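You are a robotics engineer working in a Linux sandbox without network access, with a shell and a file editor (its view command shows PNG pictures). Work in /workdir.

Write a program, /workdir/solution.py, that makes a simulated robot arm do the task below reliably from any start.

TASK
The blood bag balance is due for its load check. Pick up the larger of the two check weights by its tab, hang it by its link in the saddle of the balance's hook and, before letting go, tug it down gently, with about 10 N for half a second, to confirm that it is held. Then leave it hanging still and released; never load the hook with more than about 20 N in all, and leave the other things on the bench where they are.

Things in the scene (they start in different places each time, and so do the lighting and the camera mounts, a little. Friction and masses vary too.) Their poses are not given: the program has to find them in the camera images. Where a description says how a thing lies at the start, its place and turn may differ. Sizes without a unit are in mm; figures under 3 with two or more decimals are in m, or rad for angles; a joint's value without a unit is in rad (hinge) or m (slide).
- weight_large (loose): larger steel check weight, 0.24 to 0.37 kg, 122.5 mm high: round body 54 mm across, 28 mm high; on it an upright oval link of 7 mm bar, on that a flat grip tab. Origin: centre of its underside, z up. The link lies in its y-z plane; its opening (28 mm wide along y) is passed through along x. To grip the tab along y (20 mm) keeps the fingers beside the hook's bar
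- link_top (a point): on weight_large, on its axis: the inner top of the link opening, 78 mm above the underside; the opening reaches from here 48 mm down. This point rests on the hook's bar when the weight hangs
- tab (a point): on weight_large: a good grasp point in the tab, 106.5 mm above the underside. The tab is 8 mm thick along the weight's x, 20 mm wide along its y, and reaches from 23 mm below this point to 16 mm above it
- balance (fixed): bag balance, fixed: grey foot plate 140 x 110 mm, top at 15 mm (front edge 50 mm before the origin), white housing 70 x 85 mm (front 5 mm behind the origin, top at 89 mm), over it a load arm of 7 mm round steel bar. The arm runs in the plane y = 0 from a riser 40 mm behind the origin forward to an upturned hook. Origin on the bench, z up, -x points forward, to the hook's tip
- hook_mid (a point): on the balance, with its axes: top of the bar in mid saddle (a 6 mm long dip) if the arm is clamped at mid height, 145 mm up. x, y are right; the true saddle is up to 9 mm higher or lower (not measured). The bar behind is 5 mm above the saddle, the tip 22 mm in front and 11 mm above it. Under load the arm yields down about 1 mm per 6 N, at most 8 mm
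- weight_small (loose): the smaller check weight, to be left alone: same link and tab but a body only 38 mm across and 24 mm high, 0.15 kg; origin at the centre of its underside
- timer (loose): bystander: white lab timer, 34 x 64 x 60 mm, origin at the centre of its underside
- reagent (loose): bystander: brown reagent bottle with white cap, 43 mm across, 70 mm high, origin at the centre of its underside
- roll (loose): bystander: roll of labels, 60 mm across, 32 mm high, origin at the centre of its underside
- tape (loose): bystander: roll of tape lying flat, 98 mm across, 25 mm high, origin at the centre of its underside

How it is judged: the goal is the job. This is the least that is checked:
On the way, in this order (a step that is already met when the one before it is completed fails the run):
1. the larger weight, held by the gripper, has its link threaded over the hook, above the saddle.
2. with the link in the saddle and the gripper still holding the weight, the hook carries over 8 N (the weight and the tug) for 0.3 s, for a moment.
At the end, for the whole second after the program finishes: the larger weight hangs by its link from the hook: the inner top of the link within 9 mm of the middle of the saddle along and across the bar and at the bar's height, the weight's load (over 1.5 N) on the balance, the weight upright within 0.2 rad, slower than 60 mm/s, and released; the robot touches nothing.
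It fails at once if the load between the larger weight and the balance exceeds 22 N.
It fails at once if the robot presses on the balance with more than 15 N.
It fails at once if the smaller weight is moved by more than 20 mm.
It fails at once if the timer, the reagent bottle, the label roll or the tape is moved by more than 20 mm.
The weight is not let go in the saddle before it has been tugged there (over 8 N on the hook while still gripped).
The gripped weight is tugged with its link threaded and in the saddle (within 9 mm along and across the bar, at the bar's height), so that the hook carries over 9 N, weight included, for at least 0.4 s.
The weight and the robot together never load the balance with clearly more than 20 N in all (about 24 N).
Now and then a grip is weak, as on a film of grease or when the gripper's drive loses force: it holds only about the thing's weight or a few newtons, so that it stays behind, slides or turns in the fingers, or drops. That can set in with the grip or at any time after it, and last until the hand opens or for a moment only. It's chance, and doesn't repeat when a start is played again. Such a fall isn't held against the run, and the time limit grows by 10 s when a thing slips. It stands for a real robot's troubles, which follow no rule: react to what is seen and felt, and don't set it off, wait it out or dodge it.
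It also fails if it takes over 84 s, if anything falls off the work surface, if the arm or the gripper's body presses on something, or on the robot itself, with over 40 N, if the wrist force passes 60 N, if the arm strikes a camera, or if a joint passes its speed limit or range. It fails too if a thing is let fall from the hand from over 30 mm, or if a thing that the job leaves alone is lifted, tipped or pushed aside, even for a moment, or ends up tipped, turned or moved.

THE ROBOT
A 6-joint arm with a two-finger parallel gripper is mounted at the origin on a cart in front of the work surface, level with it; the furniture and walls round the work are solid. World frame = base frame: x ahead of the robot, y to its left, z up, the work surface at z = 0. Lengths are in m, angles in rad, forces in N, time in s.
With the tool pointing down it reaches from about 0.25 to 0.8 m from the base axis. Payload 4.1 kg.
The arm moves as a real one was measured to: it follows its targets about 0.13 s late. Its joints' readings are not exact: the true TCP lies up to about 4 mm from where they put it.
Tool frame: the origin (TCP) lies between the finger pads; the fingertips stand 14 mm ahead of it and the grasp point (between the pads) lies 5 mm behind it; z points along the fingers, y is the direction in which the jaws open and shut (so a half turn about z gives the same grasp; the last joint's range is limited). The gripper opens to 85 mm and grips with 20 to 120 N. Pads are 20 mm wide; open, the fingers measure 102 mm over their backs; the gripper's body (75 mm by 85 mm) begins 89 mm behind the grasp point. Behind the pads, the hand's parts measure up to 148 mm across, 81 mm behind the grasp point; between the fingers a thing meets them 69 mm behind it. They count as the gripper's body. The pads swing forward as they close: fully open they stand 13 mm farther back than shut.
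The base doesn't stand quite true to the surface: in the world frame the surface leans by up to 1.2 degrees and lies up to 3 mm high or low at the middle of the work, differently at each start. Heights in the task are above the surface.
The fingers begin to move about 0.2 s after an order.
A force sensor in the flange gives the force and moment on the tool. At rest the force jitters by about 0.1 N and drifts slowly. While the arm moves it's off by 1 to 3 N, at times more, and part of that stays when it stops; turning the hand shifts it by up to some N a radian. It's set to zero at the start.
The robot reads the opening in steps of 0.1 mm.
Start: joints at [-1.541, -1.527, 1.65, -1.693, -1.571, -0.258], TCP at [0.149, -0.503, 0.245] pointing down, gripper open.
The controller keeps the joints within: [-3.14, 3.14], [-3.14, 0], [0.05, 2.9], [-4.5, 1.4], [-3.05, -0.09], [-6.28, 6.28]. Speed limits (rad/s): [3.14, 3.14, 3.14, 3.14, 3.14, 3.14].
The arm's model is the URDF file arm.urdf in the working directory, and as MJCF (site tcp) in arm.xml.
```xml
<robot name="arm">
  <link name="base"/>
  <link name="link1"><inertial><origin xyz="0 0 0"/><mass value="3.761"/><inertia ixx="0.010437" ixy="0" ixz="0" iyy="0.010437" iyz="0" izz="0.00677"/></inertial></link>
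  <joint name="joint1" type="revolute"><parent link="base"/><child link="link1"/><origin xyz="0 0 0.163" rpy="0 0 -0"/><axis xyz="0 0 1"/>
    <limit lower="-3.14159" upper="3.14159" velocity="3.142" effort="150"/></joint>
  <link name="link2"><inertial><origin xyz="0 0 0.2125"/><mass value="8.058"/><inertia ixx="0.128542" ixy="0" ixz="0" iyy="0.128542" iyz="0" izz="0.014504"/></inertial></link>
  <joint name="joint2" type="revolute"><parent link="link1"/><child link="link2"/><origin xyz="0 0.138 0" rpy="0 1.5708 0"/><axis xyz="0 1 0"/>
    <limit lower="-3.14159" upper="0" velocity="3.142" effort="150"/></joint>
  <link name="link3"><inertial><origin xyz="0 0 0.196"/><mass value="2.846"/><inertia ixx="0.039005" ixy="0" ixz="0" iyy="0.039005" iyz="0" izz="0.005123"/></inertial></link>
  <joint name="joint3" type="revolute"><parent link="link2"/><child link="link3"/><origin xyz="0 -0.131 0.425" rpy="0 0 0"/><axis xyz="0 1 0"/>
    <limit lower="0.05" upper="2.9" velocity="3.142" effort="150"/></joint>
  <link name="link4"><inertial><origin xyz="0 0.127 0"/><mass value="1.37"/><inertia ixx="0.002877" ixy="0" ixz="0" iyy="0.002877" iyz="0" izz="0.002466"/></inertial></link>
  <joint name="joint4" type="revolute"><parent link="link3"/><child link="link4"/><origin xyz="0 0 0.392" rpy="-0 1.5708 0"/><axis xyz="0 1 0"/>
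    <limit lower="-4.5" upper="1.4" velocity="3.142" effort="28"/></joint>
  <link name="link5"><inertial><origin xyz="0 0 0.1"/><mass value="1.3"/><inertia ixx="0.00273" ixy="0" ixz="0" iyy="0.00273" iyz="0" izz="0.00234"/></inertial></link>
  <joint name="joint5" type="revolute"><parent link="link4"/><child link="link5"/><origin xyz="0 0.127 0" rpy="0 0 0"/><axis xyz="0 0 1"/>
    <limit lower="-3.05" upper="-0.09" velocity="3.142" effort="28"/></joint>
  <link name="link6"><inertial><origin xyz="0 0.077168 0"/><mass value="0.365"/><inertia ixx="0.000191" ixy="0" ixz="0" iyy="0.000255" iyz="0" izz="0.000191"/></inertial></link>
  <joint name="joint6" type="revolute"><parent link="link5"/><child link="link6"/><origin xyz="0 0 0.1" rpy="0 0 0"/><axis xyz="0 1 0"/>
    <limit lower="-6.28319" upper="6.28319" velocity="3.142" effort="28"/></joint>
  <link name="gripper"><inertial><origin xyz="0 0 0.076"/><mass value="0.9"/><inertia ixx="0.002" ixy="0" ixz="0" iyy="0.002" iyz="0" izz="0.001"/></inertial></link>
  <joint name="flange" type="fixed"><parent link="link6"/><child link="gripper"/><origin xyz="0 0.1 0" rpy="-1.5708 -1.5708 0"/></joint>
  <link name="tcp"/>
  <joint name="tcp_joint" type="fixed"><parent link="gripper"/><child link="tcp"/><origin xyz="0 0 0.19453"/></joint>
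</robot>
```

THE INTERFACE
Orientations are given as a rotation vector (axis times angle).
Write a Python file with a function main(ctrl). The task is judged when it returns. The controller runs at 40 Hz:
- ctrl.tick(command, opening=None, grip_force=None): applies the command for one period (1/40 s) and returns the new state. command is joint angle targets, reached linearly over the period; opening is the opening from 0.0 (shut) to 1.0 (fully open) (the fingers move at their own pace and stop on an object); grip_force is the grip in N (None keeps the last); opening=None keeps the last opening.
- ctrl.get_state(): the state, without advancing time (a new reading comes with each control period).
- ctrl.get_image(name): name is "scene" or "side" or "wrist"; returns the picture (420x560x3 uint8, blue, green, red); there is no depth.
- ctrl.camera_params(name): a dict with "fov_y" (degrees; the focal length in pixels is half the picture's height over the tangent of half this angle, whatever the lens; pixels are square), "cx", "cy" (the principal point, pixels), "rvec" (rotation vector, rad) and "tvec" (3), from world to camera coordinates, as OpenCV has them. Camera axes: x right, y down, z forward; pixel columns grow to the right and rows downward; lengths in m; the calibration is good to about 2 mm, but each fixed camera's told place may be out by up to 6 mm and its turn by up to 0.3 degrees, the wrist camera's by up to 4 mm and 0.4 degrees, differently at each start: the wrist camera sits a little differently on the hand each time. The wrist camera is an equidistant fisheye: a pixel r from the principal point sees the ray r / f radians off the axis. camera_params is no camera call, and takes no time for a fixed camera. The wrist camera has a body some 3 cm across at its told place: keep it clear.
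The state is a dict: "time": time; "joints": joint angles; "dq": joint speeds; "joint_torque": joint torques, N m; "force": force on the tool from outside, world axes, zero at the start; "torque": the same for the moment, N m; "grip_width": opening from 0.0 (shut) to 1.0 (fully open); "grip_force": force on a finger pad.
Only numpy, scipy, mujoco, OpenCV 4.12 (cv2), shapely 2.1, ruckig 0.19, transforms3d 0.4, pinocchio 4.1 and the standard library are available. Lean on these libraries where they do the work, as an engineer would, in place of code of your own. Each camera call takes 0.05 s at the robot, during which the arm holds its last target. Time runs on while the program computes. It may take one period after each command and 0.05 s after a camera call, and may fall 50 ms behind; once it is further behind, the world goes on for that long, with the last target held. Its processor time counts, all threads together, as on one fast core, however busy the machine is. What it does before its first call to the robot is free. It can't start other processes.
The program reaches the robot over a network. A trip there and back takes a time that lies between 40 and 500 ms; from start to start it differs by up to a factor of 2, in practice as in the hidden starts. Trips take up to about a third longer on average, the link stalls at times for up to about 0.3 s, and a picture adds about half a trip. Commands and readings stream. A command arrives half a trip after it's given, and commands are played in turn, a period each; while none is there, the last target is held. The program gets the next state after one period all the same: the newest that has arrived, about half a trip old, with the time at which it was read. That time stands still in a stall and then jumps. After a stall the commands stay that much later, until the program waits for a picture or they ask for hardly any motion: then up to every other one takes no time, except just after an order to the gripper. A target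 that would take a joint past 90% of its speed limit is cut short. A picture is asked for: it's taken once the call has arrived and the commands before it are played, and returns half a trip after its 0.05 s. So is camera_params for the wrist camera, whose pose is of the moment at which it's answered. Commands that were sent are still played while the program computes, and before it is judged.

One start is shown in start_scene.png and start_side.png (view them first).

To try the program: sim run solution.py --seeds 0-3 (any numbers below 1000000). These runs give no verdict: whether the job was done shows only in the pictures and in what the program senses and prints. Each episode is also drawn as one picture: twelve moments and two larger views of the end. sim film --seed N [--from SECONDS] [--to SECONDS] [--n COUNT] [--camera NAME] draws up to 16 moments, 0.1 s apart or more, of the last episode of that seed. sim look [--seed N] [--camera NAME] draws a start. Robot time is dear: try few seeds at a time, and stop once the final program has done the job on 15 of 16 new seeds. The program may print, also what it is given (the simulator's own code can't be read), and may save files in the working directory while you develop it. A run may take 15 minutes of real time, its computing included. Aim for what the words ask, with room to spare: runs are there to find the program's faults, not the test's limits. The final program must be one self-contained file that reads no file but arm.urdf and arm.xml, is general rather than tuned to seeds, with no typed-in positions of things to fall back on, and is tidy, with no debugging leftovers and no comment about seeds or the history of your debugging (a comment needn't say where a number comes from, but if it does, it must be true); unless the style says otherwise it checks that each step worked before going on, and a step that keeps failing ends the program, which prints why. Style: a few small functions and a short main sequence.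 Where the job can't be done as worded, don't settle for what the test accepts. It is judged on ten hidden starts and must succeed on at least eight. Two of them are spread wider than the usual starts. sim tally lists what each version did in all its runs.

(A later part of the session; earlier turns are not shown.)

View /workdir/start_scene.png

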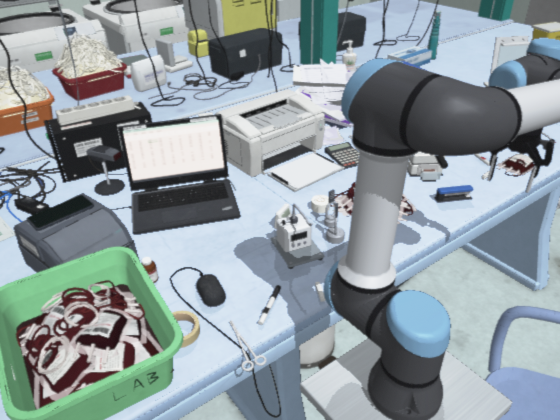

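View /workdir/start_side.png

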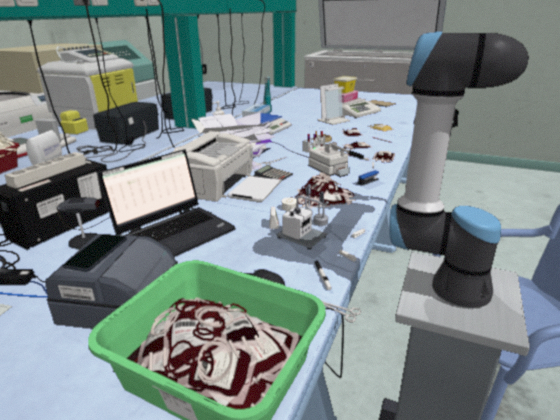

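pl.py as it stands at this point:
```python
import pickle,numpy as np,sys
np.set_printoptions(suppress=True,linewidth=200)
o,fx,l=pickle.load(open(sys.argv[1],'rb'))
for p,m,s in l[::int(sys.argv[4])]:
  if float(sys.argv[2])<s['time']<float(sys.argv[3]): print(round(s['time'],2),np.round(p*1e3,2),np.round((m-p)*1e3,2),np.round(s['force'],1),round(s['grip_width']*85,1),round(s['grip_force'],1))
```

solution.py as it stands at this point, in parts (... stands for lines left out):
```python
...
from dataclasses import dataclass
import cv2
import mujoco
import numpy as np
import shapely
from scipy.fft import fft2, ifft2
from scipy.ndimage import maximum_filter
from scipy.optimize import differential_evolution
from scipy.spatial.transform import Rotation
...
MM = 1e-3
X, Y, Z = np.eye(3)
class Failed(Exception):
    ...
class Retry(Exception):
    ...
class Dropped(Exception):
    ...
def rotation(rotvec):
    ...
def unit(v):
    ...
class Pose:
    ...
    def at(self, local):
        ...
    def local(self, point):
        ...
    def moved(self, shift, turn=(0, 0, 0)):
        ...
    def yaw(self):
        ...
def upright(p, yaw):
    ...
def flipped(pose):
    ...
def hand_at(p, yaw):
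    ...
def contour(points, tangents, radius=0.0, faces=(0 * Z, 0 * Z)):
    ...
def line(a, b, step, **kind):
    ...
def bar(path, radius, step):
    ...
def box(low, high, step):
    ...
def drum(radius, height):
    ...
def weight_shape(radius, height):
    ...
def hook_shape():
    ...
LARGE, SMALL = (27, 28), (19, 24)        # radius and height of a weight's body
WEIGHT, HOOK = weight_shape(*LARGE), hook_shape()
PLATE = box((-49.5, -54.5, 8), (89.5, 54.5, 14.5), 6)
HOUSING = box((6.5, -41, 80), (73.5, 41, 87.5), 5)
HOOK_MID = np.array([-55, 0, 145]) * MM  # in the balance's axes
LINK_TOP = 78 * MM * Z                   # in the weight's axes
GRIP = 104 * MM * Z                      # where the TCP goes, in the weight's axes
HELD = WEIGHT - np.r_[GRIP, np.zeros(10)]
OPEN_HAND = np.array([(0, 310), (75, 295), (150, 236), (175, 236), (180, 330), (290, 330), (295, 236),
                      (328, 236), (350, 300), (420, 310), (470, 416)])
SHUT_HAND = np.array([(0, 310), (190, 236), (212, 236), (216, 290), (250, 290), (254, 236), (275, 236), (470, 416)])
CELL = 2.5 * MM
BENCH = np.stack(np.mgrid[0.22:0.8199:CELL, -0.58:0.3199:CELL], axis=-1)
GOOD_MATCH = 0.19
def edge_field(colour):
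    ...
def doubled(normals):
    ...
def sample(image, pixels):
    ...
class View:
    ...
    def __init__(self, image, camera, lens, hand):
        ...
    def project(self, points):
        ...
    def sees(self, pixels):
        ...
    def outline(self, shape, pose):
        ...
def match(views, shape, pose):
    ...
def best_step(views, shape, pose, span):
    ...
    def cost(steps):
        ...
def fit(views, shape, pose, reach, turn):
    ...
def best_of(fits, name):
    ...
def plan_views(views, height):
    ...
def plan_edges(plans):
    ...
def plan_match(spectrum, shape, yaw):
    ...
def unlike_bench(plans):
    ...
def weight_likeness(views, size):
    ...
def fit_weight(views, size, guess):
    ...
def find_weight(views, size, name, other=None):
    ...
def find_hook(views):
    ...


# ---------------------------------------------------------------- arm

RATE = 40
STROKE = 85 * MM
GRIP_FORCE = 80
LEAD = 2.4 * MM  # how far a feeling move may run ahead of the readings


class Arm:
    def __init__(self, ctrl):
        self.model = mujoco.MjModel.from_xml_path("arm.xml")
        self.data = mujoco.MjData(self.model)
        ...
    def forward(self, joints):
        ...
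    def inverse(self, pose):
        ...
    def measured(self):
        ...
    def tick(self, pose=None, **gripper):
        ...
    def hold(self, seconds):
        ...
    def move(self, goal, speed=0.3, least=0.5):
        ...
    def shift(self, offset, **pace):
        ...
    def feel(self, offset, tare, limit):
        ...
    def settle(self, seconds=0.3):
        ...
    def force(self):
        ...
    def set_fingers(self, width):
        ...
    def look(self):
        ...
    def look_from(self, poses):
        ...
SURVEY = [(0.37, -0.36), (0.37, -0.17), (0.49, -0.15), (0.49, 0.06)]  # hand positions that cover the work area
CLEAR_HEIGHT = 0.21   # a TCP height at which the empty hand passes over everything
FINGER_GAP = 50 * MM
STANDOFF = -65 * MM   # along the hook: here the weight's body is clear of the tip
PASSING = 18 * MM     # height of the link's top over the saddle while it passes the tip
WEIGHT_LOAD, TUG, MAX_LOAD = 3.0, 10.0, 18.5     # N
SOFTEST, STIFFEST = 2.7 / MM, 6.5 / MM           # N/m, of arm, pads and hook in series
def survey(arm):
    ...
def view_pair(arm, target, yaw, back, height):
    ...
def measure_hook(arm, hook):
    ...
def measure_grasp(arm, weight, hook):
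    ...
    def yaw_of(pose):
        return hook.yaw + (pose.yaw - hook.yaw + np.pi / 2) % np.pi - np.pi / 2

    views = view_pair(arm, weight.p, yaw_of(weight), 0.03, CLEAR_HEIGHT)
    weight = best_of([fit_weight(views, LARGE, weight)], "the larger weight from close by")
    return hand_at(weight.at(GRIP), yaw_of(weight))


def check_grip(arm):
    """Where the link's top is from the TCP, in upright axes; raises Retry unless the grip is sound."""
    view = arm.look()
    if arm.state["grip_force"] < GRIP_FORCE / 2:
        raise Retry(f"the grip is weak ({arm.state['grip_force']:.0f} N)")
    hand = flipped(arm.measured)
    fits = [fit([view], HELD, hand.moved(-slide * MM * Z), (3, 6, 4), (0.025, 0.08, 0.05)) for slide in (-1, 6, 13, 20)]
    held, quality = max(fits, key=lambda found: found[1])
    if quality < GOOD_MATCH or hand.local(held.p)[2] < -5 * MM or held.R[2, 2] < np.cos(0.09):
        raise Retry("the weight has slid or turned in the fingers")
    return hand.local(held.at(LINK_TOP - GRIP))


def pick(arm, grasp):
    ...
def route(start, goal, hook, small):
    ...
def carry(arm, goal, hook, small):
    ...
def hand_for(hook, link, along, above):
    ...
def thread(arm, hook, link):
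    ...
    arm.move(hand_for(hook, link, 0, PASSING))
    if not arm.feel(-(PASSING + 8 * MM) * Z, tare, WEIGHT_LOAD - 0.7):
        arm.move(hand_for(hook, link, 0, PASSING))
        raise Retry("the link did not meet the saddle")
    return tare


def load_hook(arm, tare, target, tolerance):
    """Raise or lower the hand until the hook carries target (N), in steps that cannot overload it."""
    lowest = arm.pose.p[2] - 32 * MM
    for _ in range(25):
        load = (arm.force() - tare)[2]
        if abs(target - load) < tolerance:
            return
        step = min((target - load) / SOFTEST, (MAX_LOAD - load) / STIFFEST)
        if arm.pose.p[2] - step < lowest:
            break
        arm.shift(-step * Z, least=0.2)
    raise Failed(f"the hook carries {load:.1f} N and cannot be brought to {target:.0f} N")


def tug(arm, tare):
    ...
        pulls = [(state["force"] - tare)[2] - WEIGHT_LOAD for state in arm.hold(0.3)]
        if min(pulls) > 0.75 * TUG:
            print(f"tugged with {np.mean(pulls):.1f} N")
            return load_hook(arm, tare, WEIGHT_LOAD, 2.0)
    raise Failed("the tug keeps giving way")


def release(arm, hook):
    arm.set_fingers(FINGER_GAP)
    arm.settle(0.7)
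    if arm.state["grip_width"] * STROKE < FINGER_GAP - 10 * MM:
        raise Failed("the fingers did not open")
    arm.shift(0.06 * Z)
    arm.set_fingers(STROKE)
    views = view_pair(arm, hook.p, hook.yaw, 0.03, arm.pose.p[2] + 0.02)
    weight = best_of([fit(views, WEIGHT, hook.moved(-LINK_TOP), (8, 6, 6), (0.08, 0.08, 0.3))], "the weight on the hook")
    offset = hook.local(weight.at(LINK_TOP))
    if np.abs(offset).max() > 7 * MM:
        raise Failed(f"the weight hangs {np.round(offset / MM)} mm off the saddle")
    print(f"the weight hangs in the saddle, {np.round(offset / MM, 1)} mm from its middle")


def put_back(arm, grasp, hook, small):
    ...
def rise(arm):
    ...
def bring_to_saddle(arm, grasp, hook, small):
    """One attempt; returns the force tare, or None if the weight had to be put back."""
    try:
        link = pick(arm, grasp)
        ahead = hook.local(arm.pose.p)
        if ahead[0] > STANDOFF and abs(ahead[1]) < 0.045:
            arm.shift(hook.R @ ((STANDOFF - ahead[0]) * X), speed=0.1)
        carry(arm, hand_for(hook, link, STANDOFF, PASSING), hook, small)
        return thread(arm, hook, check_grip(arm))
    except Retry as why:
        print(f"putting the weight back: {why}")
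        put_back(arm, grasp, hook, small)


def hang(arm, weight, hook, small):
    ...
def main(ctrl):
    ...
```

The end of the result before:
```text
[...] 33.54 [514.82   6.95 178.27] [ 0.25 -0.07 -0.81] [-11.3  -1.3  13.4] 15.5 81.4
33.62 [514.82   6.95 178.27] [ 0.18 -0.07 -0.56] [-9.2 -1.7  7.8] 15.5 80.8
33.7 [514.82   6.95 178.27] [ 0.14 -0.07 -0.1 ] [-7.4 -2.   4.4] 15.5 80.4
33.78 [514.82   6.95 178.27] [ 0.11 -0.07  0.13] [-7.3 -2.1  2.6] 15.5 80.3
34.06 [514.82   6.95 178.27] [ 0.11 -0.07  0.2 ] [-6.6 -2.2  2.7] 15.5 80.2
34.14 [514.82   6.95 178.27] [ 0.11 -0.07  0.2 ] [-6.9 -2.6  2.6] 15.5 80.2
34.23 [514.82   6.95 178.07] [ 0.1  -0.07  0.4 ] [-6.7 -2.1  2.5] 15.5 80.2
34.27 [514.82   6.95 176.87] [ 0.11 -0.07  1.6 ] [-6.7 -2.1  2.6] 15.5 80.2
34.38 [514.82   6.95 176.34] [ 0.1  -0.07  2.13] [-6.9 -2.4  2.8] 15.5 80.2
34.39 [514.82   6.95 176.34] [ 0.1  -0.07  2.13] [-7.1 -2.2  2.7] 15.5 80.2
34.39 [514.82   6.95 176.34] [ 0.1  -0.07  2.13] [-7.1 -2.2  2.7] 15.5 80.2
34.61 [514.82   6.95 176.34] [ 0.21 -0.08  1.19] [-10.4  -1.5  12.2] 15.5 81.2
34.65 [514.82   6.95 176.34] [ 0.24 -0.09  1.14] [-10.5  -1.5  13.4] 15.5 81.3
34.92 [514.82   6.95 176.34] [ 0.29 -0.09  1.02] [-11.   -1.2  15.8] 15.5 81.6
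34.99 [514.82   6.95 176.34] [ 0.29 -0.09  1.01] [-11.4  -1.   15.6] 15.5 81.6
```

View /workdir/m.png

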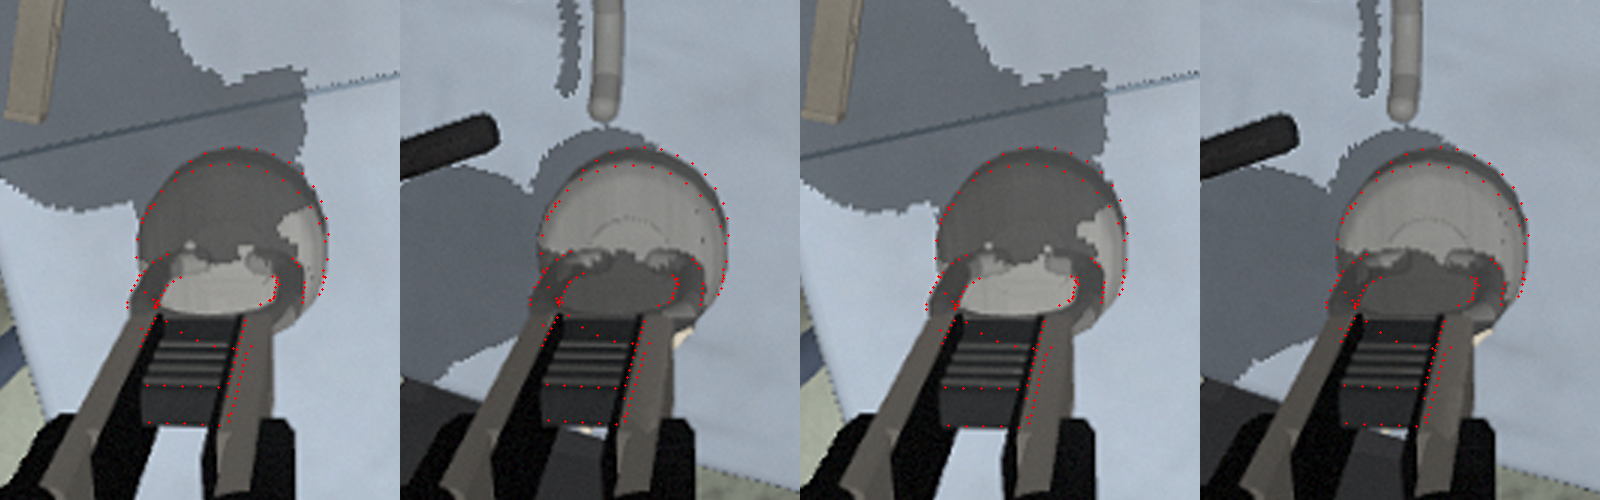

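```bash
cd /workdir; python - <<'E'
s=open('solution.py').read()
def between(a,b,new):
    global s
    i=s.index(a);j=s.index(b);s=s[:i]+new+s[j:]
between("def check_grip","def route",'''def check_grip(arm, seat):
    """Where the link's top is from the TCP, in upright axes; raises Retry unless the weight is still as at seat."""
    view = arm.look()
    if arm.state["grip_force"] < GRIP_FORCE / 2:
        raise Retry(f"the grip is weak ({arm.state['grip_force']:.0f} N)")
    hand = flipped(arm.measured)
    expected = Pose(hand.at(seat.p), hand.R @ seat.R)
    fits = [fit([view], HELD, expected.moved(-slide * MM * Z), (0.3, 0.3, 4), (0, 0.1, 0)) for slide in (0, 7, 14, 21)]
    held, quality = max(fits, key=lambda found: found[1])
    slide, turn = -expected.local(held.p)[2], abs(held.R[:, 2] @ expected.R[:, 0])
    if quality < GOOD_MATCH or slide > 4 * MM or turn > 0.07:
        raise Retry(f"it has moved in the fingers ({slide / MM:.0f} mm, {turn:.2f} rad, match {quality:.2f})")
    return hand.local(held.at(LINK_TOP - GRIP))


def pick(arm, grasp):
    """Grip the tab and lift the weight just clear of the bench; returns how it sits in the hand."""
    arm.set_fingers(FINGER_GAP)
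    arm.move(Pose(np.r_[grasp.p[:2], CLEAR_HEIGHT - 0.02], grasp.R))
    arm.move(grasp, speed=0.15)
    arm.hold(0.2)
    arm.set_fingers(0)
    arm.settle(0.6)
    if not 12 * MM < arm.state["grip_width"] * STROKE < 22 * MM:
        raise Retry("the fingers did not close on the tab")
    arm.holding = True
    view, hand = arm.look(), flipped(arm.measured)
    held, _ = fit([view], HELD, hand, (3, 6, 0.8), (0.025, 0.03, 0.05))
    arm.shift(14 * MM * Z)
    return Pose(hand.local(held.p), hand.R.T @ held.R)


''')
between("def load_hook","def release",'''def load_hook(arm, tare, load, target, tolerance):
    """Raise or lower the hand until the hook carries target (N), in steps that cannot overload it.
    Each step shows how stiff the contact is, which sizes the next."""
    lowest, stiffness = arm.pose.p[2] - 32 * MM, (SOFTEST + STIFFEST) / 2
    for _ in range(25):
        if abs(target - load) < tolerance:
            return
        step = min((target - load) / stiffness, (MAX_LOAD - load) / STIFFEST)
        if arm.pose.p[2] - step < lowest:
            break
        arm.shift(-step * Z, least=0.2)
        before, load = load, (arm.force() - tare)[2]
        stiffness = np.clip((load - before) / step, SOFTEST, STIFFEST)
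    raise Failed(f"the hook carries {load:.1f} N and cannot be brought to {target:.0f} N")


def tug(arm, tare):
    """Pull down with TUG, then ease off until the hook carries just the weight. The pull has stood for some
    0.4 s by the time it has been read, so only a little is added to that."""
    for _ in range(4):
        load_hook(arm, tare, (arm.force() - tare)[2], WEIGHT_LOAD + TUG, 1.0)
        load = np.mean([(state["force"] - tare)[2] for state in arm.hold(0.15)])
        if load - WEIGHT_LOAD > 0.8 * TUG:
            print(f"tugged with {load - WEIGHT_LOAD:.1f} N")
            return load_hook(arm, tare, load, WEIGHT_LOAD, 2.0)
    raise Failed("the tug keeps giving way")


''')
s=s.replace("link = pick(arm, grasp)\n","seat = pick(arm, grasp)\n        link = check_grip(arm, seat)\n").replace("check_grip(arm))","check_grip(arm, seat))")
s=s.replace("6.5 / MM ","7.5 / MM ").replace("LEAD = 2.4","LEAD = 2.2")
open('solution.py','w').write(s)
E
cat solution.py devtail.py > dev.py; sim run dev.py --seeds 0-0 | grep -v picture;  sim run dev.py --seeds 4-8 | grep -v picture
```

```text
seed 0: ran (37.6 s, 1.11 s of it while the program computed)
  peaks (forces smoothed over 0.04 s; joint_speed as a share of its limit): {'wrist_N': 10.6, 'joint_speed': 0.52}
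  printed:
    6.2 the larger weight [ 430.9 -214.2   -6.1] 8.1 [-0.01 -0.01] [0.26, 0.05, 0.12, 0.04]
    6.2 the balance [563.3  -4.4   5.4] -17.1 [-0.02 -0.02] [0.33]
    6.2 the hook [510.4   7.3 155.5] -16.5 [-0.02 -0.02] [0.41]
    6.2 the smaller weight [ 477.1 -112.1    4.2] 160.0 [-0.02 -0.01] [0.02, 0.28, 0.08, 0.03]
    9.8 the hook from close by [513.    7.  154.1] -15.5 [-0.01 -0.02] [0.4]
    12.7 the larger weight from close by [ 431.7 -213.3    4.1] -180.0 [ 0.02 -0.02] [0.28]
    16.3-17.0 check_grip [ -0.9  -0.7 -26.7] 
    17.0-19.9 carry  
    19.9-20.6 check_grip [ -1.2  -0.6 -27.1] 
    20.6-28.4 thread [-6.84 -1.6  -3.3 ] link over saddle -3.4
    tugged with 10.9 N
    28.4-31.8 tug  
       peak load 14.2, over 11 N for 1.79 s, lateral [-2.  -0.2] end 4.0
    36.1 the weight on the hook [511.6   8.2  71.2] -12.9 [ 0.01 -0.03] [0.2]
    the weight hangs in the saddle, [-0.2 -1.3 -4.9] mm from its middle
    31.8-36.1 release  
    data/d787325.pkl min grip 11.757743266433831
1 run
seed 4: ran (39.05 s, 1.85 s of it while the program computed)
  peaks (forces smoothed over 0.04 s; joint_speed as a share of its limit): {'wrist_N': 10.35, 'joint_speed': 0.43}
  printed:
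    6.3 the larger weight [ 573.6 -234.    -0.1] 133.4 [ 0.02 -0.  ] [0.29, 0.11, 0.09, 0.06]
    6.3 the balance [623.7  79.1   1. ] -13.5 [ 0. -0.] [0.31]
    6.3 the hook [571.   92.7 140.4] -14.3 [-0.01  0.  ] [0.39]
    6.3 the smaller weight [ 468.8 -199.8   -2.5] 26.1 [-0. -0.] [0.23, 0.05, 0.07, 0.13]
    10.4 the hook from close by [575.9  90.7 140.5] -12.9 [ 0. -0.] [0.39]
    13.7 the larger weight from close by [ 571.4 -236.7    2.7] -52.6 [ 0.02 -0.01] [0.29]
    17.4-18.1 check_grip [  0.3   0.  -24.4] 
    18.1-21.8 carry  
    21.8-22.5 check_grip [  0.2  -0.2 -24.4] 
    22.5-28.9 thread [ 2.67 -1.29 -3.01] link over saddle 0.0
    tugged with 9.8 N
    28.9-33.2 tug  
       peak load 13.2, over 11 N for 1.80 s, lateral [-2.   0.2] end 3.4
    37.5 the weight on the hook [572.6  90.6  60.1] -11.7 [ 0.02 -0.01] [0.26]
    the weight hangs in the saddle, [-1.3 -1.5 -2.5] mm from its middle
    33.2-37.5 release  
    data/d787282.pkl min grip 10.51731171434471
seed 5: ran (37.47 s, 1.7 s of it while the program computed)
  peaks (forces smoothed over 0.04 s; joint_speed as a share of its limit): {'wrist_N': 9.34, 'joint_speed': 0.59}
  printed:
    6.1 the larger weight [ 509.9 -262.1   -3.8] 79.6 [ 0.   -0.03] [0.38, 0.07, 0.13, 0.12]
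    6.1 the balance [550.3 -86.9  -3. ] -6.1 [-0.01 -0.02] [0.36]
    6.1 the hook [495.  -84.2 134.8] -5.6 [-0.03 -0.02] [0.39]
    6.1 the smaller weight [ 382.5 -278.    -6.2] 150.5 [-0.01 -0.03] [0.41, 0.1, 0.14, 0.11]
    10.1 the hook from close by [495.7 -84.9 134.7] -6.0 [-0.02 -0.02] [0.41]
    13.9 the larger weight from close by [ 508.5 -260.1   -3.6] 81.4 [ 0.01 -0.02] [0.37]
    17.5-18.1 check_grip [  1.3  -0.2 -28.6] 
    18.1-21.1 carry  
    21.1-21.8 check_grip [  1.7  -0.2 -29.3] 
    21.8-28.8 thread [-2.1  -2.6  -3.35] link over saddle -5.0
    tugged with 9.8 N
    28.8-32.1 tug  
       peak load 13.2, over 11 N for 1.75 s, lateral [-1.3  1.5] end 4.9
    36.0 the weight on the hook [493.5 -83.7  54.3] -6.0 [ 0.01 -0.02] [0.3]
    the weight hangs in the saddle, [-1.5 -0.9 -2.5] mm from its middle
    32.1-36.0 release  
    data/d787356.pkl min grip 0.15990384039469063
seed 6: ran (45.43 s, 1.79 s of it while the program computed)
  peaks (forces smoothed over 0.04 s; joint_speed as a share of its limit): {'wrist_N': 10.0, 'joint_speed': 0.59}
  printed:
    5.9 the larger weight [507.3 -69.8   5. ] 94.8 [-0.02  0.02] [0.27, 0.12, 0.09, 0.15]
    5.9 the balance [531.1  49.6   7.4] -3.0 [ 0.01 -0.01] [0.31]
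    5.9 the hook [478.   50.2 154.4] -2.0 [ 0.02 -0.01] [0.44]
    5.9 the smaller weight [ 450.6 -354.8    5.3] 22.8 [-0.   -0.03] [0.31, 0.12, 0.14, 0.07]
    10.0 the hook from close by [481.4  50.9 152. ] -2.2 [ 0.01 -0.01] [0.38]
    13.0 the larger weight from close by [509.  -69.8   6.4] 136.5 [-0.05  0.02] [0.23]
    putting the weight back: the fingers did not close on the tab
    15.8-17.1 put_back  
    20.9 the larger weight from close by [512.6 -73.6  11.2] -117.5 [-0.01 -0.01] [0.37]
    26.4-27.1 check_grip [  1.   -1.9 -26.4] 
    27.1-29.6 carry  
    29.6-30.2 check_grip [  0.8  -1.7 -27.1] 
    30.2-35.9 thread [-5.77 -0.91 -2.98] link over saddle -0.0
    tugged with 9.8 N
    35.9-39.9 tug  
       peak load 13.3, over 11 N for 1.63 s, lateral [-1.2  0. ] end 3.2
    44.0 the weight on the hook [477.9  50.6  69.9] -2.8 [ 0.03 -0.01] [0.29]
    the weight hangs in the saddle, [-1.4 -1.4 -4.2] mm from its middle
    39.9-44.0 release  
    data/d787329.pkl min grip 0.0
seed 7: ran (40.33 s, 1.9 s of it while the program computed)
  peaks (forces smoothed over 0.04 s; joint_speed as a share of its limit): {'wrist_N': 17.96, 'joint_speed': 0.43}
  printed:
    6.3 the larger weight [ 375.2 -390.    -4.9] 154.8 [-0.01 -0.03] [0.38, 0.11, 0.17, 0.07]
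    6.3 the balance [556.6 -42.2   0.4] -8.8 [-0.02 -0.02] [0.32]
    6.3 the hook [500.8 -38.7 150. ] -7.0 [-0.   -0.02] [0.39]
    6.3 the smaller weight [ 421.5 -174.6    2.3] 159.4 [-0.03 -0.  ] [0.28, 0.12, 0.06, 0.14]
    10.5 the hook from close by [503.1 -38.4 149. ] -7.6 [-0.02 -0.02] [0.44]
    13.6 the larger weight from close by [ 371.4 -388.4   -4.6] 151.0 [-0.01 -0.04] [0.3]
    17.3-18.0 check_grip [ -0.7   2.4 -26.2] 
    18.0-21.9 carry  
    21.9-22.6 check_grip [ -0.8   2.5 -26.4] 
    22.6-29.7 thread [-2.6   1.23 -3.19] link over saddle -3.8
    tugged with 9.5 N
    29.7-34.8 tug  
       peak load 21.0, over 11 N for 3.46 s, lateral [-3.3  2.1] end 2.1
    38.9 the weight on the hook [501.9 -37.1  68.3] -5.1 [ 0.01 -0.05] [0.24]
    the weight hangs in the saddle, [-0.4 -2.5 -2.8] mm from its middle
    34.8-38.9 release  
    data/d787250.pkl min grip 0.7081796787679195
seed 8: ran (36.66 s, 1.83 s of it while the program computed)
  peaks (forces smoothed over 0.04 s; joint_speed as a share of its limit): {'wrist_N': 9.9, 'joint_speed': 0.58}
  printed:
    6.4 the larger weight [ 479.6 -145.7    2.1] 127.8 [0.01 0.  ] [0.02, 0.36, 0.1, 0.13]
    6.4 the balance [571.9  -3.9   0.4] 11.9 [-0.01 -0.02] [0.38]
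    6.4 the hook [519.  -17.  146.1] 12.8 [-0.   -0.02] [0.38]
    6.4 the smaller weight [ 387.7 -323.1    3.5] 150.9 [-0.01 -0.01] [0.38, 0.1, 0.13, 0.1]
    10.5 the hook from close by [520.8 -17.3 146. ] 12.7 [-0.01 -0.02] [0.41]
    13.9 the larger weight from close by [ 480.6 -143.8    3.3] 128.8 [ 0.01 -0.  ] [0.35]
    17.6-18.3 check_grip [  1.2   0.8 -24.6] 
    18.3-20.0 carry  
    20.0-20.8 check_grip [  1.3   0.8 -24.5] 
    20.8-27.7 thread [ 6.46  0.91 -3.07] link over saddle -0.0
    tugged with 10.0 N
    27.7-31.0 tug  
       peak load 13.4, over 11 N for 1.89 s, lateral [-1.5  0.9] end 5.0
    35.2 the weight on the hook [518.8 -18.9  68.7] 13.8 [ 0.01 -0.  ] [0.26]
    the weight hangs in the saddle, [-1.3 -1.4  0.6] mm from its middle
    31.0-35.2 release  
    data/d787314.pkl min grip 8.70178610086441
5 run
```

```bash
cd /workdir; python pl.py data/d787250.pkl 29 35 2 | cut -c1-7,24-200; python pl.py data/d787314.pkl 27.4 31 2| cut -c1-7,24-200; python -c "
import pickle,cv2,numpy as np
o,_,_=pickle.load(open('data/d787329.pkl','rb'))
cv2.imwrite('m.png',np.vstack([np.hstack([cv2.resize(o[i][0][60:260,130:430],None,fx=3,fy=3,interpolation=cv2.INTER_CUBIC) for i in r]) for r in ((6,7),(8,9))]))"
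```

View /workdir/m.png

```text
29.04 [6.58] [-0.15  0.05  1.9 ] [-2.2  1.6 -2.6] 15.8 80.2
29.09 [6.11] [-0.16  0.07  2.03] [-2.1  1.6 -2.6] 15.8 80.2
29.13 [5.8 ] [-0.15  0.06  2.11] [-2.1  1.7 -2.7] 15.8 80.2
29.19 [5.55] [-0.14  0.06  1.94] [-2.1  1.7 -2.4] 15.8 80.2
29.24 [5.08] [-0.15  0.07  2.  ] [-2.5  1.5 -2.6] 15.8 80.2
29.29 [4.69] [-0.15  0.06  1.99] [-2.5  1.1 -2.7] 15.8 80.2
29.33 [4.34] [-0.15  0.06  2.  ] [-2.7  1.5 -2.5] 15.8 80.2
29.39 [3.88] [-0.16  0.07  2.03] [-1.8  1.3 -2.4] 15.8 80.2
29.44 [3.56] [-0.15  0.06  2.06] [-2.5  1.4 -2.3] 15.8 80.2
29.49 [3.27] [-0.15  0.06  2.02] [-1.9  1.6 -2.4] 15.8 80.2
29.54 [2.93] [-0.15  0.07  2.01] [-2.2  1.4 -2.7] 15.8 80.2
29.58 [2.54] [-0.15  0.06  2.08] [-2.4  1.3 -2.6] 15.8 80.2
29.63 [2.22] [-0.15  0.06  2.  ] [-2.7  1.4 -2.4] 15.8 80.2
29.69 [1.78] [-0.13  0.06  2.05] [-2.8  1.6 -0.6] 15.8 80.3
29.74 [1.63] [-0.07  0.06  1.97] [-3.2  1.9  1.6] 15.8 80.5
29.79 [1.63] [0.01 0.06 1.78] [-3.9  2.2  3.8] 15.8 80.7
29.84 [1.63] [0.08 0.05 1.59] [-4.5  2.8  6.6] 15.8 81.0
29.88 [1.63] [0.12 0.05 1.49] [-5.5  2.6  8.8] 15.8 81.3
29.92 [1.63] [0.18 0.04 1.35] [-5.9  2.8 11.6] 15.8 81.6
29.97 [1.63] [0.24 0.02 1.19] [-7.1  3.5 15. ] 15.8 81.9
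30.23 [1.63] [0.32 0.01 1.07] [-8.1  4.1 17.5] 15.8 82.2
30.27 [1.63] [0.32 0.01 1.08] [-8.2  3.6 17.7] 15.8 82.2
30.33 [1.63] [0.32 0.02 1.08] [-8.3  3.7 17.8] 15.8 82.2
30.38 [1.63] [0.31 0.01 1.07] [-8.2  3.7 17.5] 15.8 82.2
30.43 [1.79] [0.31 0.01 0.91] [-8.1  3.5 17.4] 15.8 82.2
30.48 [2.4 ] [0.32 0.01 0.32] [-7.8  3.5 17.3] 15.8 82.2
30.52 [3.  ] [ 0.31  0.01 -0.31] [-8.   4.2 17.3] 15.8 82.2
30.58 [3.16] [ 0.32  0.02 -0.45] [-8.2  3.7 17.2] 15.8 82.2
30.62 [3.16] [ 0.32  0.01 -0.45] [-8.2  4.1 17. ] 15.8 82.2
30.68 [3.16] [ 0.27  0.03 -0.36] [-7.   3.7 14.3] 15.8 82.1
30.73 [3.16] [ 0.23  0.05 -0.18] [-5.5  3.5  9.9] 15.8 81.6
30.77 [3.16] [0.19 0.07 0.02] [-4.3  2.9  5.7] 15.8 81.3
30.82 [3.16] [0.17 0.08 0.11] [-3.2  2.5  4.6] 15.8 81.1
30.88 [3.16] [0.15 0.08 0.18] [-2.8  2.4  3.4] 15.8 81.0
31.09 [3.16] [0.15 0.09 0.22] [-2.5  2.6  2.8] 15.8 80.9
31.14 [3.16] [0.16 0.09 0.22] [-2.5  2.9  2.8] 15.8 80.9
31.19 [3.16] [0.16 0.09 0.22] [-2.8  2.3  2.9] 15.8 80.9
31.24 [3.15] [0.16 0.08 0.24] [-2.5  2.4  2.6] 15.8 80.9
31.28 [2.9 ] [0.16 0.09 0.48] [-2.4  2.3  2.8] 15.8 80.9
31.32 [2.49] [0.15 0.09 0.89] [-2.3  2.5  2.8] 15.8 80.9
31.39 [2.25] [0.15 0.09 1.13] [-2.4  2.5  2.9] 15.8 80.9
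31.43 [2.23] [0.15 0.09 1.15] [-2.7  2.4  2.8] 15.8 80.9
31.48 [2.23] [0.16 0.08 1.12] [-2.4  2.8  3.1] 15.8 80.9
31.53 [2.23] [0.17 0.08 1.04] [-3.1  2.5  5. ] 15.8 80.9
31.57 [2.23] [0.2  0.07 0.93] [-4.1  2.9  7.5] 15.8 81.1
31.62 [2.23] [0.23 0.05 0.81] [-4.8  2.7 10. ] 15.8 81.3
31.68 [2.23] [0.24 0.04 0.75] [-5.2  3.1 10.6] 15.8 81.4
31.93 [2.23] [0.26 0.04 0.72] [-5.5  3.2 11.4] 15.8 81.4
31.98 [2.23] [0.26 0.04 0.73] [-5.5  3.2 11.3] 15.8 81.4
32.03 [2.23] [0.26 0.05 0.72] [-5.8  3.1 11.1] 15.8 81.4
32.08 [2.23] [0.26 0.04 0.73] [-5.5  3.3 11.4] 15.8 81.5
32.12 [2.25] [0.26 0.05 0.7 ] [-5.5  2.9 11.5] 15.8 81.4
32.18 [2.33] [0.26 0.03 0.62] [-5.7  3.4 11.5] 15.8 81.4
32.23 [2.42] [0.26 0.04 0.54] [-5.7  3.2 11.3] 15.8 81.4
32.28 [2.44] [0.26 0.04 0.51] [-5.7  3.3 11.5] 15.8 81.5
32.31 [2.44] [0.26 0.05 0.51] [-5.6  3.4 11.7] 15.8 81.5
32.36 [2.44] [0.25 0.04 0.53] [-5.5  3.2 10.9] 15.8 81.4
32.42 [2.44] [0.25 0.05 0.56] [-5.2  3.2 10.4] 15.8 81.4
32.47 [2.44] [0.25 0.05 0.58] [-4.9  3.5  9.6] 15.8 81.4
32.52 [2.44] [0.24 0.05 0.59] [-5.2  3.1  9.3] 15.8 81.4
32.58 [2.44] [0.24 0.05 0.6 ] [-5.   3.3  9.5] 15.8 81.4
32.81 [2.44] [0.24 0.05 0.6 ] [-4.9  2.9  9. ] 15.8 81.4
32.84 [2.44] [0.24 0.05 0.6 ] [-4.7  3.   9.6] 15.8 81.4
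32.91 [2.44] [0.24 0.06 0.61] [-5.1  3.   9.5] 15.8 81.4
32.96 [2.44] [0.24 0.06 0.61] [-4.9  3.   9.2] 15.8 81.4
33.01 [2.44] [0.24 0.05 0.61] [-4.8  3.1  9.5] 15.8 81.4
33.05 [2.44] [0.24 0.05 0.6 ] [-5.4  3.   9.2] 15.8 81.4
33.1 [5.47] [0.23 0.05 0.57] [-4.9  3.2  9.3] 15.8 81.4
33.17 [2.95] [0.24 0.05 0.09] [-4.7  3.4  9.4] 15.8 81.4
33.2 [5.79] [ 0.24  0.05 -0.75] [-4.8  3.   9.1] 15.8 81.4
33.25 [4.28] [ 0.24  0.06 -1.23] [-4.7  3.2  9.6] 15.8 81.4
33.31 [4.31] [ 0.24  0.05 -1.26] [-4.6  3.   9.4] 15.8 81.4
33.36 [4.31] [ 0.22  0.05 -1.22] [-4.   3.1  7.6] 15.8 81.4
33.39 [4.31] [ 0.17  0.07 -1.12] [-3.   2.6  5.2] 15.8 81.2
33.44 [4.31] [ 0.12  0.1  -0.84] [-1.6  2.5  0.5] 15.8 80.7
33.51 [4.31] [ 0.    0.09 -0.52] [-2.   1.6 -1.6] 15.8 80.5
33.55 [4.31] [-0.05  0.07 -0.38] [-2.1  1.4 -2.4] 15.8 80.4
33.77 [4.31] [-0.13  0.07 -0.24] [-2.3  1.5 -2.7] 15.8 80.3
33.83 [4.31] [-0.15  0.06 -0.25] [-2.1  1.4 -3. ] 15.8 80.3
33.87 [4.31] [-0.14  0.06 -0.24] [-2.4  1.2 -2.7] 15.8 80.3
33.92 [4.31] [-0.13  0.06 -0.23] [-2.5  1.1 -3.1] 15.8 80.3
33.98 [4.26] [-0.15  0.07 -0.2 ] [-2.4  1.2 -3.2] 15.8 80.3
34.02 [4.1 ] [-0.14  0.06 -0.03] [-2.5  1.2 -3.2] 15.8 80.3
34.06 [3.93] [-0.14  0.07  0.13] [-2.2  0.9 -3.1] 15.8 80.3
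34.12 [3.89] [-0.14  0.07  0.18] [-2.5  1.1 -2.9] 15.8 80.3
34.17 [3.89] [-0.14  0.06  0.17] [-2.2  1.1 -2.8] 15.8 80.3
34.23 [3.89] [-0.14  0.06  0.13] [-2.3  0.9 -2.7] 15.8 80.3
34.27 [3.89] [-0.13  0.06  0.06] [-2.7  1.3 -2.2] 15.8 80.3
34.33 [3.89] [-0.12  0.06 -0.02] [-2.3  1.1 -1.2] 15.8 80.4
34.38 [3.89] [-0.1   0.06 -0.07] [-2.5  1.1 -1.4] 15.8 80.4
34.42 [3.89] [-0.1   0.06 -0.1 ] [-2.7  1.4 -1.1] 15.8 80.4
34.65 [3.89] [-0.09  0.06 -0.11] [-2.8  1.3 -1.1] 15.8 80.4
34.68 [3.89] [-0.08  0.06 -0.11] [-2.6  1.4 -1. ] 15.8 80.4
34.76 [3.89] [-0.08  0.06 -0.11] [-2.7  1.3 -0.8] 15.8 80.4
34.8 [5.89] [-0.09  0.06 -0.11] [-2.9  1.2 -0.9] 15.8 80.4
34.86 [3.89] [-0.09  0.06 -0.12] [-2.9  1.5 -1.3] 15.8 80.4
34.88 [3.89] [-0.08  0.06 -0.1 ] [-2.7  1.6 -1.1] 15.8 80.4
34.92 [3.89] [-0.08  0.06 -0.1 ] [-2.8  1.4 -1.3] 15.8 80.4
34.98 [3.89] [-0.08  0.06 -0.11] [-2.7  1.7 -1. ] 15.8 80.4
27.43 [1.8 ] [-0.17  0.04  2.07] [ 7.4  1.5 -2.4] 15.5 79.6
27.48 [1.5 ] [-0.18  0.05  1.97] [ 7.3  1.5 -2.9] 15.5 79.6
27.53 [1.11] [-0.18  0.05  2.06] [ 7.3  1.8 -2.1] 15.5 79.6
27.57 [0.88] [-0.15  0.04  2.09] [ 6.9  1.3 -1.5] 15.5 79.6
27.64 [0.61] [-0.11  0.03  2.09] [ 7.   1.6 -0.1] 15.5 79.7
27.68 [0.49] [-0.06  0.02  1.96] [6.7 1.9 1.3] 15.5 79.9
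27.73 [0.49] [-0.03  0.01  1.7 ] [6.3 1.3 2.1] 15.5 80.0
27.79 [0.49] [ 0.03 -0.01  1.31] [6.4 2.1 4.2] 15.5 80.2
27.84 [0.49] [ 0.07 -0.02  1.06] [6.  1.9 5.1] 15.5 80.3
27.89 [0.49] [ 0.12 -0.03  0.86] [5.4 1.8 6.3] 15.5 80.4
27.93 [0.49] [ 0.13 -0.03  0.72] [5.4 1.7 7.3] 15.5 80.5
28.18 [0.49] [ 0.21 -0.04  0.51] [5.7 1.7 7.1] 15.5 80.6
28.23 [0.49] [ 0.21 -0.05  0.52] [5.3 1.8 7.5] 15.5 80.6
28.27 [0.49] [ 0.21 -0.04  0.51] [5.9 2.1 7.5] 15.5 80.6
28.33 [0.49] [ 0.21 -0.05  0.51] [5.4 2.1 7.2] 15.5 80.6
28.38 [0.44] [ 0.21 -0.05  0.56] [5.4 1.7 7.6] 15.5 80.6
28.41 [0.24] [ 0.21 -0.04  0.76] [5.5 2.  7.4] 15.5 80.6
28.48 [0.05] [ 0.22 -0.04  0.95] [5.8 1.5 7.5] 15.5 80.6
28.51 [0.  ] [ 0.21 -0.04  1.  ] [5.6 1.7 7.4] 15.5 80.6
28.54 [0.  ] [ 0.22 -0.05  1.01] [5.5 1.9 7.3] 15.5 80.6
28.62 [0.  ] [ 0.21 -0.05  0.98] [5.6 1.8 8.1] 15.5 80.6
28.68 [0.  ] [ 0.21 -0.04  0.9 ] [5.5 1.9 8. ] 15.5 80.6
28.73 [0.  ] [ 0.22 -0.05  0.79] [5.2 1.8 8.3] 15.5 80.7
28.77 [0.  ] [ 0.23 -0.05  0.71] [4.8 1.9 8.8] 15.5 80.7
28.82 [0.  ] [ 0.23 -0.05  0.66] [5.2 1.9 8.9] 15.5 80.7
29.06 [0.  ] [ 0.25 -0.06  0.61] [5.1 1.9 8.7] 15.5 80.7
29.07 [0.  ] [ 0.26 -0.06  0.63] [5.1 2.  8.9] 15.5 80.7
29.17 [0.  ] [ 0.25 -0.06  0.62] [5.2 1.9 8.9] 15.5 80.7
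29.21 [9.99] [ 0.25 -0.06  0.62] [5.2 1.9 8.7] 15.5 80.7
29.27 [9.89] [ 0.25 -0.06  0.72] [4.9 1.9 8.7] 15.5 80.7
29.32 [9.71] [ 0.25 -0.06  0.9 ] [5.3 1.9 9.1] 15.5 80.7
29.36 [9.6 ] [ 0.25 -0.06  1.  ] [5.1 1.7 8.7] 15.5 80.7
29.38 [9.6 ] [ 0.25 -0.06  1.  ] [5.2 1.7 8.8] 15.5 80.7
29.45 [9.6 ] [ 0.26 -0.06  1.  ] [4.9 1.7 8.8] 15.5 80.7
29.52 [9.6 ] [ 0.25 -0.06  0.93] [5.  1.7 9.3] 15.5 80.7
29.56 [9.6 ] [ 0.26 -0.06  0.88] [5.1 1.7 9.3] 15.5 80.8
29.62 [9.6 ] [ 0.26 -0.07  0.77] [ 5.   1.5 10. ] 15.5 80.8
29.67 [9.6 ] [ 0.26 -0.06  0.74] [4.8 1.7 9.8] 15.5 80.8
29.9 [5.6 ] [ 0.27 -0.07  0.69] [ 4.6  1.4 10.3] 15.5 80.9
29.95 [9.6 ] [ 0.27 -0.07  0.69] [ 4.8  1.7 10.2] 15.5 80.9
29.99 [9.6 ] [ 0.27 -0.07  0.7 ] [ 5.   1.9 10.3] 15.5 80.9
30.02 [9.6 ] [ 0.28 -0.07  0.69] [ 4.6  1.9 10. ] 15.5 80.9
30.07 [9.6 ] [ 0.27 -0.06  0.69] [ 4.8  1.6 10.2] 15.5 80.9
30.16 [9.6 ] [ 0.27 -0.07  0.69] [ 5.1  1.6 10. ] 15.5 80.9
30.21 [9.6 ] [ 0.27 -0.08  0.68] [4.6 1.7 9.9] 15.5 80.8
30.24 [9.8 ] [ 0.26 -0.07  0.47] [4.8 1.3 9.9] 15.5 80.8
30.3 [5.58] [ 0.27 -0.07 -0.3 ] [4.6 1.5 9.9] 15.5 80.8
30.36 [1.36] [ 0.27 -0.07 -1.08] [4.8 1.6 9.6] 15.5 80.8
30.4 [5.57] [ 0.27 -0.07 -1.29] [5.  2.1 9.9] 15.5 80.8
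30.45 [1.57] [ 0.27 -0.06 -1.27] [4.8 1.9 9.7] 15.5 80.8
30.5 [5.57] [ 0.24 -0.05 -1.16] [5.2 1.5 8.9] 15.5 80.8
30.54 [1.57] [ 0.22 -0.05 -0.96] [5.4 1.7 7.6] 15.5 80.7
30.6 [5.57] [ 0.19 -0.03 -0.49] [6.3 1.6 5.3] 15.5 80.5
30.66 [1.57] [ 0.17 -0.01 -0.09] [7.  1.5 3.1] 15.5 80.4
30.7 [5.57] [ 0.14 -0.    0.04] [7.1 2.1 2.2] 15.5 80.3
30.93 [1.57] [0.13 0.01 0.17] [7.2 1.2 1.9] 15.5 80.3
30.94 [1.57] [0.12 0.   0.17] [7.2 1.5 2. ] 15.5 80.2
30.98 [1.57] [0.12 0.   0.17] [7.6 1.3 1.6] 15.5 80.2
```

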